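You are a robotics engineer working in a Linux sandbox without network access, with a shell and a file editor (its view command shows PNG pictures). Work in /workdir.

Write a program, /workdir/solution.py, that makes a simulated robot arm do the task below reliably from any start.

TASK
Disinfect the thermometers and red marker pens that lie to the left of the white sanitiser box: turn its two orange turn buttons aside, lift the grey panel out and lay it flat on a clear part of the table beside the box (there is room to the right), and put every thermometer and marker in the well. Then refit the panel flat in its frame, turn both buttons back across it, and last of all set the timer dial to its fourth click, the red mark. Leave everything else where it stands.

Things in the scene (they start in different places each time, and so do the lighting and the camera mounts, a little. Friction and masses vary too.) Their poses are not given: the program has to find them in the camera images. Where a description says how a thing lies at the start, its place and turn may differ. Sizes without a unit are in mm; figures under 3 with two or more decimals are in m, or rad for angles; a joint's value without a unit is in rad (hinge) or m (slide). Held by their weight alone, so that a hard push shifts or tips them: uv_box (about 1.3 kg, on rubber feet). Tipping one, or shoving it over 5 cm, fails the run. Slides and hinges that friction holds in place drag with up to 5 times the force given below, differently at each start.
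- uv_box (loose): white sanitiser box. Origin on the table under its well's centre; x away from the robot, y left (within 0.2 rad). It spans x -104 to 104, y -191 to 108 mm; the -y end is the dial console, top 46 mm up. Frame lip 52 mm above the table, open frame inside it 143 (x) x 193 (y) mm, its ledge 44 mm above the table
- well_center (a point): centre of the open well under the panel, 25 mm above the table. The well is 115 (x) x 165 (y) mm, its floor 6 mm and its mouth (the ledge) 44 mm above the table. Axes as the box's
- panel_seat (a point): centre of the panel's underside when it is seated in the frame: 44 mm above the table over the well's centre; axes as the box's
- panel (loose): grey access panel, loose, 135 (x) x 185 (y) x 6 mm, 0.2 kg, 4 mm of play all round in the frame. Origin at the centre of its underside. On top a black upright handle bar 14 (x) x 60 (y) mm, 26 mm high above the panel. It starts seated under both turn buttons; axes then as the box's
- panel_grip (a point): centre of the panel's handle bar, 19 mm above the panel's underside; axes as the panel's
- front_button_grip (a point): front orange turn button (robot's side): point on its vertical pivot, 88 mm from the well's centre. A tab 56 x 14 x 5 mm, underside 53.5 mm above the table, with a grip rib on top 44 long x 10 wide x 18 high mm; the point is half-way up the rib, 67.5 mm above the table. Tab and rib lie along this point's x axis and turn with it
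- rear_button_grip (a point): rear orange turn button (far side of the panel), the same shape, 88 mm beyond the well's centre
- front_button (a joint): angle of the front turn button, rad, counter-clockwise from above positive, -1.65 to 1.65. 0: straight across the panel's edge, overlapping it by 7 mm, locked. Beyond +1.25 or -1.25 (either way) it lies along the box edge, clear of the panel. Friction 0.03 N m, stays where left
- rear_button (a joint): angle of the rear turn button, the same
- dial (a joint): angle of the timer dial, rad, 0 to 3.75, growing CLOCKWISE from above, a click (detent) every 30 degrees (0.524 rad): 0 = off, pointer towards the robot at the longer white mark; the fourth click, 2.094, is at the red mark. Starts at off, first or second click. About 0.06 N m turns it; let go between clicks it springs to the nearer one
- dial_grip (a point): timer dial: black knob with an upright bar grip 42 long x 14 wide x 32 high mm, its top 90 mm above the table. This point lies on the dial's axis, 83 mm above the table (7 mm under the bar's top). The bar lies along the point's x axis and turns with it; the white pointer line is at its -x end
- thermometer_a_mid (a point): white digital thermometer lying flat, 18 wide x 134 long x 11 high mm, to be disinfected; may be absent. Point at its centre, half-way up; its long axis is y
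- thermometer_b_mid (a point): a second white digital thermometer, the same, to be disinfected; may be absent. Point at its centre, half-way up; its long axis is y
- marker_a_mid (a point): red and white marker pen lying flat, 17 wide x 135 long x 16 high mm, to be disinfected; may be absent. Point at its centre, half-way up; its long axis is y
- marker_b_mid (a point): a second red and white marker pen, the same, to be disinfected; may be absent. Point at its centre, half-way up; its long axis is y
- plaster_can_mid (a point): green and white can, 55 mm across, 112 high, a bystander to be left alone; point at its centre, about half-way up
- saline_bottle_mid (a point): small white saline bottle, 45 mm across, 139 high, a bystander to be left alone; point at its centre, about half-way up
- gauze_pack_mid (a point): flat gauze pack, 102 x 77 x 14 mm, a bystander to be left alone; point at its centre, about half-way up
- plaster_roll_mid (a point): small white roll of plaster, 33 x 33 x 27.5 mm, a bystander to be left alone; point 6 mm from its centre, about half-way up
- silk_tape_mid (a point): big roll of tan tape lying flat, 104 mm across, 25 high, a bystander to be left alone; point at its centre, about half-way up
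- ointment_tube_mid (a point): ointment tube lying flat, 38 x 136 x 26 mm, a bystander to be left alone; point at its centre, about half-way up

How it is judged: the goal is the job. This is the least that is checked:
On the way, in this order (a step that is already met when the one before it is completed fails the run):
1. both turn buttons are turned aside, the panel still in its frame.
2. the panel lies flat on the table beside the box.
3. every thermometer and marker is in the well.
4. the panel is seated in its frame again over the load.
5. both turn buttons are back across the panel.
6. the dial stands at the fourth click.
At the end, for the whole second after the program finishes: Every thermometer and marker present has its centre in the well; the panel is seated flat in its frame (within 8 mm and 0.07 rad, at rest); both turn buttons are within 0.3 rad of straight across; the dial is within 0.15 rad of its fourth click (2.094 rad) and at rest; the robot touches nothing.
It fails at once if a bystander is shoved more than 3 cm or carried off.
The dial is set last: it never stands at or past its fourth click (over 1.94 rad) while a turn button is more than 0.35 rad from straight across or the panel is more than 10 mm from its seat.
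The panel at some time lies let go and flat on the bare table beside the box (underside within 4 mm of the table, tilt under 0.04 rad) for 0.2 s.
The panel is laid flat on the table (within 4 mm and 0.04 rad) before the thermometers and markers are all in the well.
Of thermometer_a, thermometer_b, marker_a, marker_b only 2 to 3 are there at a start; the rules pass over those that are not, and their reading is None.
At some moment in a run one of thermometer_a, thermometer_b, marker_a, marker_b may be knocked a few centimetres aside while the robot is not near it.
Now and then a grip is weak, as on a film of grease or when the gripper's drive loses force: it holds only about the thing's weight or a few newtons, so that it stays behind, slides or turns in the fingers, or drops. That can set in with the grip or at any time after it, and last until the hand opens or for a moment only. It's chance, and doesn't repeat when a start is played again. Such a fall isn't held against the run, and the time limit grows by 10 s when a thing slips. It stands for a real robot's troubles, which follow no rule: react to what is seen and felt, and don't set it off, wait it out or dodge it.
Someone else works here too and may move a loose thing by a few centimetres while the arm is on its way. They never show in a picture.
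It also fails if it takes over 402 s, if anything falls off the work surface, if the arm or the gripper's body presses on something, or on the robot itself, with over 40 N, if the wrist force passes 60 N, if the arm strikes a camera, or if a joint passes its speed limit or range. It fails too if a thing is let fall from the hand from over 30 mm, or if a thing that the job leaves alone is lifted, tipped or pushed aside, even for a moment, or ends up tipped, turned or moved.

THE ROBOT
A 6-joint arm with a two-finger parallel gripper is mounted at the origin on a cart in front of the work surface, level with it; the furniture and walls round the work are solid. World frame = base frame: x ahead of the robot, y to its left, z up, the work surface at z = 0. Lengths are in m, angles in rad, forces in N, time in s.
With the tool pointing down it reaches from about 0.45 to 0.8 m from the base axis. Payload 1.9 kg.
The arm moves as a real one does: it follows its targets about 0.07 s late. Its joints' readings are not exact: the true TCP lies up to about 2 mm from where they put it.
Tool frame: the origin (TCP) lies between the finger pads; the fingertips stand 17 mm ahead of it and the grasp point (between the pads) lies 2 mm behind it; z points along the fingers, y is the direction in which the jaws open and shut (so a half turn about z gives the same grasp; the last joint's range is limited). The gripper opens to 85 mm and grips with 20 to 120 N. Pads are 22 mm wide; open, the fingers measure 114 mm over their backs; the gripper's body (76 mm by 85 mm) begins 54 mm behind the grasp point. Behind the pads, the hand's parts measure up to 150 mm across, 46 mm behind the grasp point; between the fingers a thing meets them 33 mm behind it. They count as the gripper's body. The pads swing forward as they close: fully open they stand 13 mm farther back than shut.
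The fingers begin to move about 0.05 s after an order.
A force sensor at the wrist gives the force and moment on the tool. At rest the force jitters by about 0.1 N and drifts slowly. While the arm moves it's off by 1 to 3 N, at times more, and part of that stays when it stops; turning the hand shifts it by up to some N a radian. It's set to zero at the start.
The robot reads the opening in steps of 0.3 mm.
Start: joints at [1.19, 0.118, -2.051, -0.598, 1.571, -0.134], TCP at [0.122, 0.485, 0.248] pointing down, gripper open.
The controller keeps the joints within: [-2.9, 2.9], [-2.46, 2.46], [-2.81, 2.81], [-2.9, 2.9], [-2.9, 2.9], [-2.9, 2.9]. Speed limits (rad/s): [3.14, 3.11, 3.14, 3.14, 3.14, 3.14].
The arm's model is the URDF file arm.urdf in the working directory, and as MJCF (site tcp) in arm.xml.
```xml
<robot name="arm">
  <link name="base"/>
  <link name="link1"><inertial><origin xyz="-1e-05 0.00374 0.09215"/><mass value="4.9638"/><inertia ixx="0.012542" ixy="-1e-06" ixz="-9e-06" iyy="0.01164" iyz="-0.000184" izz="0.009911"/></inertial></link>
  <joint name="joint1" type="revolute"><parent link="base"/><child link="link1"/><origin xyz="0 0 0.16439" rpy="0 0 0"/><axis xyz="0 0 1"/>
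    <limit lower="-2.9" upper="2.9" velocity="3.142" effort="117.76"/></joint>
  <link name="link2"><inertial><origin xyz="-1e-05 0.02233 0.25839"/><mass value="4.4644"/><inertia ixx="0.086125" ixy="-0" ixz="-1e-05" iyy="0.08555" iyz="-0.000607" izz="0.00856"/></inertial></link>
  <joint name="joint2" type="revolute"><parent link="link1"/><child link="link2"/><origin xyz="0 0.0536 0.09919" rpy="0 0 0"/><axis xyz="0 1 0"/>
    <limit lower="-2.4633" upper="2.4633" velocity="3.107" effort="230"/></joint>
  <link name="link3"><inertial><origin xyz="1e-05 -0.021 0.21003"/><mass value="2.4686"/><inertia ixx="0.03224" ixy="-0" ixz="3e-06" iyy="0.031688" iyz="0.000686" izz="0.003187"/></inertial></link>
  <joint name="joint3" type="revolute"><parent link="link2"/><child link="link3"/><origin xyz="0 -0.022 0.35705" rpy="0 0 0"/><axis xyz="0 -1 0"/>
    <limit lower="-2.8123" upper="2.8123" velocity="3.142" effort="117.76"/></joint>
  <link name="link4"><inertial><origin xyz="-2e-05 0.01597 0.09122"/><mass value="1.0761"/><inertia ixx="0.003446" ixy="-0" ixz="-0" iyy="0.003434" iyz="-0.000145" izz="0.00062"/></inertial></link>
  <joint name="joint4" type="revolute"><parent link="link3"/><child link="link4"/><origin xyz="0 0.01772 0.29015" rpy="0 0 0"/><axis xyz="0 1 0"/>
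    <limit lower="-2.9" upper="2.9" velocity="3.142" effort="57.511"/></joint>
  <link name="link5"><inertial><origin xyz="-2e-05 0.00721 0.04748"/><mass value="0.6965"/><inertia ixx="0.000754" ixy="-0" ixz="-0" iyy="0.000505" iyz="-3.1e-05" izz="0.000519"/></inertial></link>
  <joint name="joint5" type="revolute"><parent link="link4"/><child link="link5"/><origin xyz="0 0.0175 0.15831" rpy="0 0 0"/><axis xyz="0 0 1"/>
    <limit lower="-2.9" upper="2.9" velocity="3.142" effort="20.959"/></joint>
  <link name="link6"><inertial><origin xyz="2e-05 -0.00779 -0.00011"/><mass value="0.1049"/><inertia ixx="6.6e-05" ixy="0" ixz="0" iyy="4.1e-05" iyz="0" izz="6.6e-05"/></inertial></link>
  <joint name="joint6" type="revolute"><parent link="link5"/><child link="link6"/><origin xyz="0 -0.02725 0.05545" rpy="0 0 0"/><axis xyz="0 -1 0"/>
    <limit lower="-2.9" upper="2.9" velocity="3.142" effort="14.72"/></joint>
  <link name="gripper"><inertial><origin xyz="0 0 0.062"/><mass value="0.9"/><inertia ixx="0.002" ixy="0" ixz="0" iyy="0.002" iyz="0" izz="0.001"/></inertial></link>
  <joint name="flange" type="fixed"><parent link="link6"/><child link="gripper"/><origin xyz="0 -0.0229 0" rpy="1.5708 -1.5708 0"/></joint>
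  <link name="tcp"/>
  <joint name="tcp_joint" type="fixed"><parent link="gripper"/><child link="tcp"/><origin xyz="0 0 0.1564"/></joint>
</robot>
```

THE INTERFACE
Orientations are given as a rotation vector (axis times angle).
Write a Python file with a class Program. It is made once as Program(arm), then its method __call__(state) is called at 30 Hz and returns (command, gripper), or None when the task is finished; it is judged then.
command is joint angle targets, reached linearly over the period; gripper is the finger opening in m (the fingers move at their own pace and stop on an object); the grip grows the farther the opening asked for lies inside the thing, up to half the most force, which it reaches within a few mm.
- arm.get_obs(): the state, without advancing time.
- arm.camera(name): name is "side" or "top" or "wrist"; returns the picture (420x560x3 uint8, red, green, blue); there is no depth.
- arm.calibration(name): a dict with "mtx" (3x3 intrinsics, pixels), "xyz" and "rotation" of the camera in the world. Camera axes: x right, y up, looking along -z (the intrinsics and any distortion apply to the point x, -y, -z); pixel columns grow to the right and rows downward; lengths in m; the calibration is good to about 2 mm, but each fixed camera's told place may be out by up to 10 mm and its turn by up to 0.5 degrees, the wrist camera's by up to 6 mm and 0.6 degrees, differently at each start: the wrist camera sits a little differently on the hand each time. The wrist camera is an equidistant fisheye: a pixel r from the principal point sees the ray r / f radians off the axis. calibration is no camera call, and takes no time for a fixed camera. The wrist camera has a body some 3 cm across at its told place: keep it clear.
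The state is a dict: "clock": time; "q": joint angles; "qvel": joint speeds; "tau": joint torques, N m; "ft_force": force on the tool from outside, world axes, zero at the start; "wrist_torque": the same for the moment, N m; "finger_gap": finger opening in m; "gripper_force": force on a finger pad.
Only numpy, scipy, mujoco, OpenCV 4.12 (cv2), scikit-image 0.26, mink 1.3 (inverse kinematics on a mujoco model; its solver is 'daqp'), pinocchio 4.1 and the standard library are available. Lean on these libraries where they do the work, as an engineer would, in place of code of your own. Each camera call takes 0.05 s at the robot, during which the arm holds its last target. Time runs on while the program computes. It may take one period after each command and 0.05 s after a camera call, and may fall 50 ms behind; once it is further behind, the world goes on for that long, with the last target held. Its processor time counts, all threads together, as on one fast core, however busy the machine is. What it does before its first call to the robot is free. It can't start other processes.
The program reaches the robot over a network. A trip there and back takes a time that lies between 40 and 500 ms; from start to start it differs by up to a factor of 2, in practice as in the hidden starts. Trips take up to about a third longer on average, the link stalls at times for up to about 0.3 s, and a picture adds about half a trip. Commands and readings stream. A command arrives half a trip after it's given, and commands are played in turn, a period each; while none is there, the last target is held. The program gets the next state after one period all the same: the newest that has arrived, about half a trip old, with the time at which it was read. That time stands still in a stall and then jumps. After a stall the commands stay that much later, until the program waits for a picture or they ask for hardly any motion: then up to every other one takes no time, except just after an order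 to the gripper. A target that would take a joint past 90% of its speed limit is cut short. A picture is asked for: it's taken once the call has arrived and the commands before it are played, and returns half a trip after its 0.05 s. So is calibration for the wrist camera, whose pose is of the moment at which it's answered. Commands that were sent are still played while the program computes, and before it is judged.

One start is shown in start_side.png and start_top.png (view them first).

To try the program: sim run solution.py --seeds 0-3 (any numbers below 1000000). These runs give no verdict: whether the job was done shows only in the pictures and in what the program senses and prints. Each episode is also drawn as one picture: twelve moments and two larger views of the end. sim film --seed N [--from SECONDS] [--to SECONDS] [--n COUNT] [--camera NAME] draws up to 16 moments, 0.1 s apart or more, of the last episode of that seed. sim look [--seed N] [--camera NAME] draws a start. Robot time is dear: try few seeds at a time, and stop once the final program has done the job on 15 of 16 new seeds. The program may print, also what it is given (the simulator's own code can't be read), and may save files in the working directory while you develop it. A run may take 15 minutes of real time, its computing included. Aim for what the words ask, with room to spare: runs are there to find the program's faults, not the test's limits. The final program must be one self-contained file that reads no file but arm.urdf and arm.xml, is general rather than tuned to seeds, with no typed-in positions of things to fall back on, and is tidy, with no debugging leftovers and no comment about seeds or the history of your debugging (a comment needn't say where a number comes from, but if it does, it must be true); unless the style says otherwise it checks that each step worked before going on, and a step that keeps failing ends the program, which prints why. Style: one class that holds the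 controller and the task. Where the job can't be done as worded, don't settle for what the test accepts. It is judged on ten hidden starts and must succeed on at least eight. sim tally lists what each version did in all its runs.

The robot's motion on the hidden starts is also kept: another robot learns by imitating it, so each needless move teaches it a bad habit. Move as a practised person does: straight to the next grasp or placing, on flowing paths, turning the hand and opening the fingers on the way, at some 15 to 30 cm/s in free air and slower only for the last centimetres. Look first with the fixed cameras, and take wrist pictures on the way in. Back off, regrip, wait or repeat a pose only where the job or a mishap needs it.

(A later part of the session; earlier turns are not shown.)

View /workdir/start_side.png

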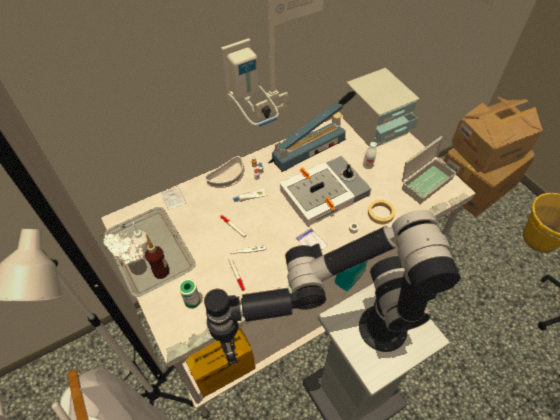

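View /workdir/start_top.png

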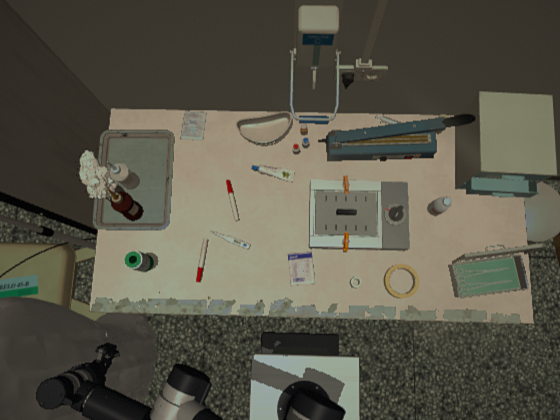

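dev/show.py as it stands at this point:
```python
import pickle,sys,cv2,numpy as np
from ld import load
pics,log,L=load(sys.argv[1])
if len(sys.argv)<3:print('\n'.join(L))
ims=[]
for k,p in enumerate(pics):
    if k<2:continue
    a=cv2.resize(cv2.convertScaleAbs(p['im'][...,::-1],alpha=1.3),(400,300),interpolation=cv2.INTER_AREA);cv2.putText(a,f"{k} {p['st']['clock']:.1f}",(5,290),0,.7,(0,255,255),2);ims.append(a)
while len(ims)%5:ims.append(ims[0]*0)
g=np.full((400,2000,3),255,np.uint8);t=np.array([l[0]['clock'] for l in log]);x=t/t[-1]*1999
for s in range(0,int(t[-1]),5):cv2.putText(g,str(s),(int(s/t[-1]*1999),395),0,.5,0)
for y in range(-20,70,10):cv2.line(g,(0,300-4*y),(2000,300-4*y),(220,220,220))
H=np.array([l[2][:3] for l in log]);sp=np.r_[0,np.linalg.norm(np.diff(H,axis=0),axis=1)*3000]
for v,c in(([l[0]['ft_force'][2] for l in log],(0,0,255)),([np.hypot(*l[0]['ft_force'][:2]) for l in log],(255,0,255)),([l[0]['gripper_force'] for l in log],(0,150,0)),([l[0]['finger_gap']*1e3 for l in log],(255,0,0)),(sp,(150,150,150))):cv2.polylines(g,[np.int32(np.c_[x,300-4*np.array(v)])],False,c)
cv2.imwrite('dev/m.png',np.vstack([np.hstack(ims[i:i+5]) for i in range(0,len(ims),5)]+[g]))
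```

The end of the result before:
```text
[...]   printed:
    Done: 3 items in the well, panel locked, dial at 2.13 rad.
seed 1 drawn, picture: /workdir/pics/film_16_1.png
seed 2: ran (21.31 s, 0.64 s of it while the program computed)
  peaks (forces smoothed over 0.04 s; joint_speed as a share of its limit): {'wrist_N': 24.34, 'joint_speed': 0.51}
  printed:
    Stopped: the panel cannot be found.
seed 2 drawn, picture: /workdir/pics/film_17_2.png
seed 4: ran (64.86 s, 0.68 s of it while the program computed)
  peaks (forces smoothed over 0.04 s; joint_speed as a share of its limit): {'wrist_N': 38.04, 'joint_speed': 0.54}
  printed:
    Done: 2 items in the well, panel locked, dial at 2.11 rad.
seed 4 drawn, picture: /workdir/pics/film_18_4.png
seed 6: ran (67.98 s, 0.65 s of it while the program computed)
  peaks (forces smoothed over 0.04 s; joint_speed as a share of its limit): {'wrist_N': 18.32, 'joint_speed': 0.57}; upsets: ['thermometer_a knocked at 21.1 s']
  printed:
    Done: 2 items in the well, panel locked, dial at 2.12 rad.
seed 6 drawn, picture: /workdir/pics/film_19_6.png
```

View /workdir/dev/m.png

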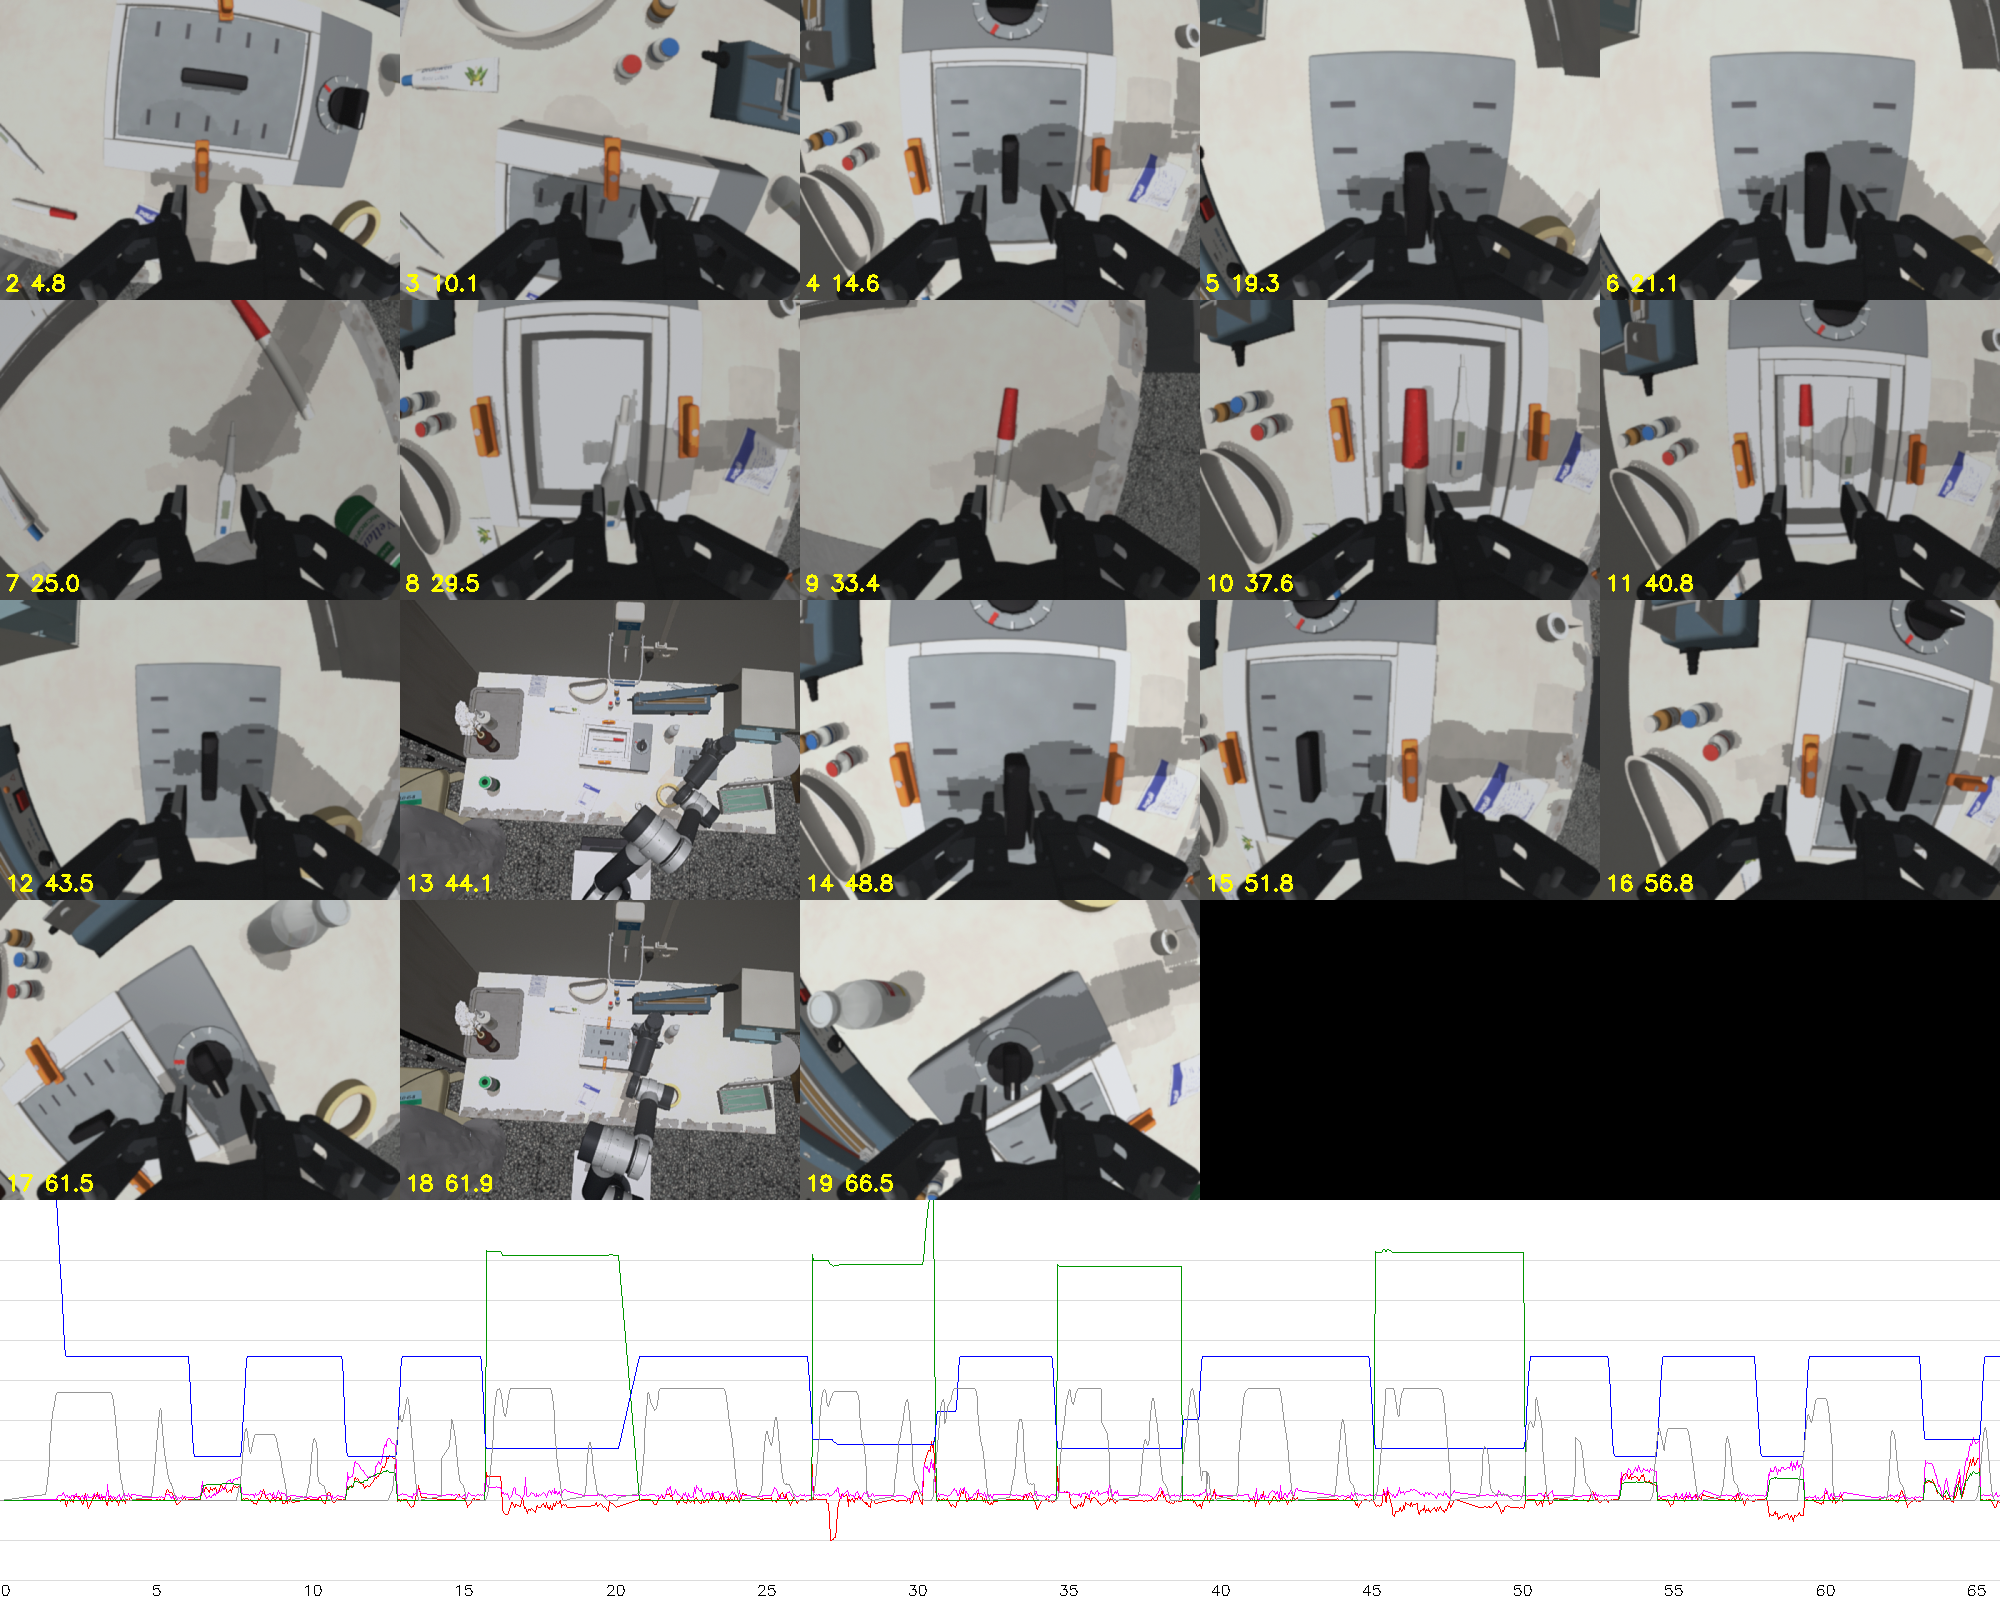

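```bash
cd /workdir; python3 dev/show.py 4 | cut -c1-190; cp dev/m.png dev/m2.png;  python3 dev/show.py 2
```

View /workdir/dev/m.png

View /workdir/dev/m2.png

```text
0.3 pic0 top hand [0.122  0.4846 0.2478 1.324 ] qerr 0.0000
0.9 pic1 side hand [0.122  0.4846 0.2478 1.324 ] qerr 0.0000
      fit ['n223 [ 0.5163  0.1445 -0.0004 -0.1731  0.0003] 0.94']
      fit ['n224 [ 0.5154  0.1487 -0.0001 -0.1632  0.0003] 0.92']
      button_angle ('front', 0.182)
      button_angle ('rear', 0.008)
      find_items ['t [0.3793 0.3147 0.0055] [-0.848  -0.5299]', 'm [0.5957 0.3069 0.008 ] [0.9279 0.3727]']
4.3 pic2 wrist hand [0.4424 0.1574 0.16   0.0085] qerr 0.0011
      fit ['n32 [0.4423 0.1572 0.1603 0.0083 0.0005] 1.00', 'n208 [ 0.5268  0.1421  0.044  -0.1752  0.    ] 0.97', 'n264 [ 0.5266  0.142  -0.0006 -0.1755  0.0091] 0.92']
      fit ['n264 [ 0.5266  0.142  -0.0005 -0.1756  0.0082] 0.90']
      button_angle ('front', 0.172)
      button_angle ('rear', None)
9.6 pic3 wrist hand [ 0.6132  0.1267  0.125  -0.1677] qerr 0.0018
      fit ['n241 [ 0.5278  0.1413  0.0002 -0.1745  0.0003] 0.87']
      button_angle ('front', None)
      button_angle ('rear', 0.012)
13.9 pic4 wrist hand [ 0.5268  0.1421  0.139  -1.746 ] qerr 0.0011
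      fit ['n209 [ 0.5256  0.1429  0.0442 -0.1772  0.0036] 0.90']
      fit ['n209 [ 0.5256  0.1429  0.0442 -0.1779  0.    ] 0.90']
      fit ['n209 [ 0.5256  0.1429  0.0441 -0.1769  0.0088] 0.90']
      fit ['n263 [ 0.5253  0.1431 -0.0009 -0.1776  0.004 ] 0.87']
      button_angle ('front', -1.48)
      button_angle ('rear', -1.51)
18.0 pic5 wrist hand [ 0.5424 -0.1856  0.067  -1.7439] qerr 0.0021
      fit ['n209 [ 0.5414 -0.1855  0.0393 -0.1735  0.0016] 0.86']
      fit ['n209 [ 0.5414 -0.1855  0.0394 -0.1731  0.0051] 0.88']
19.7 pic6 wrist hand [ 0.5429 -0.1841  0.031  -1.7425] qerr 0.0015
      fit ['n209 [ 0.544  -0.1874  0.0003 -0.1706  0.0046] 0.92']
      fit ['n209 [ 0.544  -0.1874  0.0003 -0.1716  0.    ] 0.92']
      fit ['n209 [ 0.544  -0.1874  0.0003 -0.1703  0.0061] 0.93']
23.4 pic7 wrist hand [0.381  0.307  0.095  0.5585] qerr 0.0039
      find_items ['t [0.3878 0.3133 0.0055] [-0.848  -0.5299]']
27.6 pic8 wrist hand [ 0.5108  0.1813  0.125  -1.7484] qerr 0.0029
      fit ['n264 [ 0.5252  0.1408 -0.0023 -0.182   0.0007] 0.79']
      find_items []
31.6 pic9 wrist hand [0.606  0.3045 0.095  0.382 ] qerr 0.0022
      find_items ['m [0.6033 0.3074 0.008 ] [0.934  0.3573]']
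35.9 pic10 wrist hand [ 0.5621  0.1696  0.125  -1.7528] qerr 0.0013
      fit ['n264 [ 0.5262  0.1417 -0.0004 -0.1828  0.0112] 0.83']
      find_items ['t [0.499  0.1459 0.0115] [0.1908 0.9816]']
39.1 pic11 wrist hand [ 0.5518  0.137   0.15   -1.7536] qerr 0.0012
      fit ['n264 [ 0.5268  0.1422  0.0005 -0.1783  0.0006] 0.90']
      find_items ['m [0.5526 0.135  0.014 ] [-0.2322 -0.9727]']
41.5 pic12 wrist hand [ 0.544  -0.1874  0.095  -1.7424] qerr 0.0010
      fit ['n209 [ 0.5434 -0.1874  0.0003 -0.1714  0.001 ] 0.94']
      fit ['n209 [ 0.5434 -0.1874  0.0003 -0.1716  0.    ] 0.93']
      fit ['n209 [ 0.5433 -0.1875  0.0004 -0.1707  0.0063] 0.94']
42.0 pic13 top hand [ 0.544  -0.1874  0.095  -1.7424] qerr 0.0010
      find_items ['t [0.5007 0.1442 0.0055] [0.1908 0.9816]', 'm [0.5489 0.1351 0.008 ] [-0.1235 -0.9923]']
46.1 pic14 wrist hand [ 0.5268  0.1422  0.111  -1.7491] qerr 0.0021
      fit ['n209 [ 0.5275  0.1407  0.0841 -0.1819  0.0008] 0.81']
      fit ['n209 [ 0.5275  0.1407  0.0845 -0.1812  0.0121] 0.77']
      fit ['n263 [ 0.5258  0.1421 -0.0009 -0.1784  0.0011] 0.74']
49.2 pic15 wrist hand [ 0.4392  0.1577  0.125  -1.6588] qerr 0.0015
      fit ['n240 [ 0.5261  0.1412 -0.0018 -0.18    0.0006] 0.82']
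      fit ['n209 [ 0.5251  0.142   0.0442 -0.1768  0.0005] 0.81']
      fit ['n209 [ 0.5251  0.142   0.0441 -0.177   0.    ] 0.81']
      fit ['n209 [ 0.525   0.142   0.0442 -0.1761  0.0095] 0.82']
      fit ['n240 [ 0.5261  0.1412 -0.0018 -0.18    0.0006] 0.84']
      button_angle ('front', -1.498)
      button_angle ('rear', -1.463)
54.2 pic16 wrist hand [ 0.6127  0.1255  0.125  -1.6429] qerr 0.0014
      fit ['n231 [ 0.5265  0.1425 -0.0002 -0.1784  0.0035] 0.92']
      button_angle ('front', -0.008)
      button_angle ('rear', -1.516)
58.8 pic17 wrist hand [ 0.5    -0.0046  0.14   -0.702 ] qerr 0.0019
      fit ['n221 [ 0.5275  0.1386 -0.0002 -0.1778  0.0089] 0.74']
      fit ['n26 [ 0.5004 -0.0065 -0.0001 -1.2111  0.    ] 0.92']
      dial_angle 1.0332640020998194
59.4 pic18 top hand [ 0.5    -0.0046  0.14   -0.702 ] qerr 0.0003
      button_angle ('front', -0.007)
      button_angle ('rear', -0.023)
63.4 pic19 wrist hand [ 0.5011 -0.0085  0.14   -2.3222] qerr 0.0011
      fit ['n244 [ 0.527   0.1406  0.     -0.1803  0.0003] 0.87']
      fit ['n26 [ 0.5009 -0.0055 -0.0001 -2.2909  0.    ] 0.92']
      dial_angle 2.1105343597603703
0.3 pic0 top hand [0.122  0.4846 0.2478 1.324 ] qerr 0.0000
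0.6 pic1 side hand [0.122  0.4846 0.2478 1.324 ] qerr 0.0000
      fit ['n223 [ 0.5517 -0.0734  0.0009 -0.1612  0.0007] 0.82']
      fit ['n224 [ 0.5558 -0.0575  0.0005 -0.1622  0.0009] 0.95']
      button_angle ('front', 0.182)
      button_angle ('rear', 0.145)
      find_items ['t [0.5618 0.3921 0.0055] [ 0.9455 -0.3256]', 'm [0.5837 0.5554 0.008 ] [0.2956 0.9553]', 'm [0.5386 0.3176 0.008 ] [ 0.869  -0.4947]', 'm [0.4741 0.2493 0.008 ] [-0.9906 -0.137 ]']
4.4 pic2 wrist hand [ 0.4777 -0.0614  0.16    0.0204] qerr 0.0013
      fit ['n32 [ 0.4777 -0.0612  0.1607  0.0209  0.002 ] 1.00', 'n208 [ 0.5461 -0.0743  0.044  -0.1677  0.    ] 0.88', 'n265 [ 0.5459 -0.0745 -0.0001 -0.1686  0.0009] 0.96']
      fit ['n265 [ 0.5459 -0.0745 -0.     -0.1685  0.0008] 0.96']
      button_angle ('front', 0.147)
      button_angle ('rear', 0.189)
9.6 pic3 wrist hand [ 0.6327 -0.0893  0.125   0.0207] qerr 0.0023
      fit ['n241 [ 0.5464 -0.0734  0.0001 -0.1626  0.002 ] 0.95']
      button_angle ('front', None)
      button_angle ('rear', 0.132)
13.8 pic4 wrist hand [ 0.5461 -0.0743  0.139  -1.7385] qerr 0.0019
      fit ['n209 [ 0.5454 -0.0739  0.0443 -0.1652  0.0003] 0.90']
      fit ['n209 [ 0.5454 -0.0739  0.0443 -0.165   0.    ] 0.91']
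      fit ['n209 [ 0.5454 -0.0739  0.0444 -0.1656  0.0023] 0.90']
      fit ['n245 [ 0.5451 -0.0745 -0.0002 -0.1662  0.0035] 0.94']
      button_angle ('front', -1.537)
      button_angle ('rear', -1.513)
16.8 pic5 wrist hand [ 0.5498 -0.1838  0.139  -1.6715] qerr 0.0007
      fit ['n209 [ 0.5491 -0.1829  0.0437 -0.1085  0.    ] 0.09']
      fit ['n208 [ 0.5323 -0.2347  0.044   0.0131  0.0002] 0.14']
      fit ['n209 [ 0.5493 -0.1791  0.0341 -0.1029  0.    ] 0.10']
      fit ['n209 [ 0.553  -0.1768  0.0175 -0.1617  0.0918] 0.22']
18.2 pic6 wrist hand [ 0.5498 -0.1838  0.207  -1.6715] qerr 0.0009
      fit ['n209 [ 0.548  -0.1846  0.041  -0.1639  0.0001] 0.14']
      fit ['n209 [ 0.5231 -0.1898  0.0408 -0.1629  0.0001] 0.19']
      fit ['n209 [ 0.5232 -0.1898  0.0406 -0.1632  0.    ] 0.20']
      fit ['n209 [ 0.522  -0.1928  0.0392 -0.1706  0.2337] 0.32']
19.8 pic7 wrist hand [ 0.5498 -0.1838  0.312  -1.6715] qerr 0.0017
      fit ['n209 [ 0.5478 -0.1854  0.0441 -0.159   0.0001] 0.12']
      fit ['n209 [ 0.5319 -0.135   0.0517 -0.1659  0.0001] 0.40']
      fit ['n209 [ 0.5319 -0.1351  0.0518 -0.1659  0.    ] 0.40']
      fit ['n209 [ 0.5327 -0.1351  0.0516 -0.1306  0.1075] 0.44']
```

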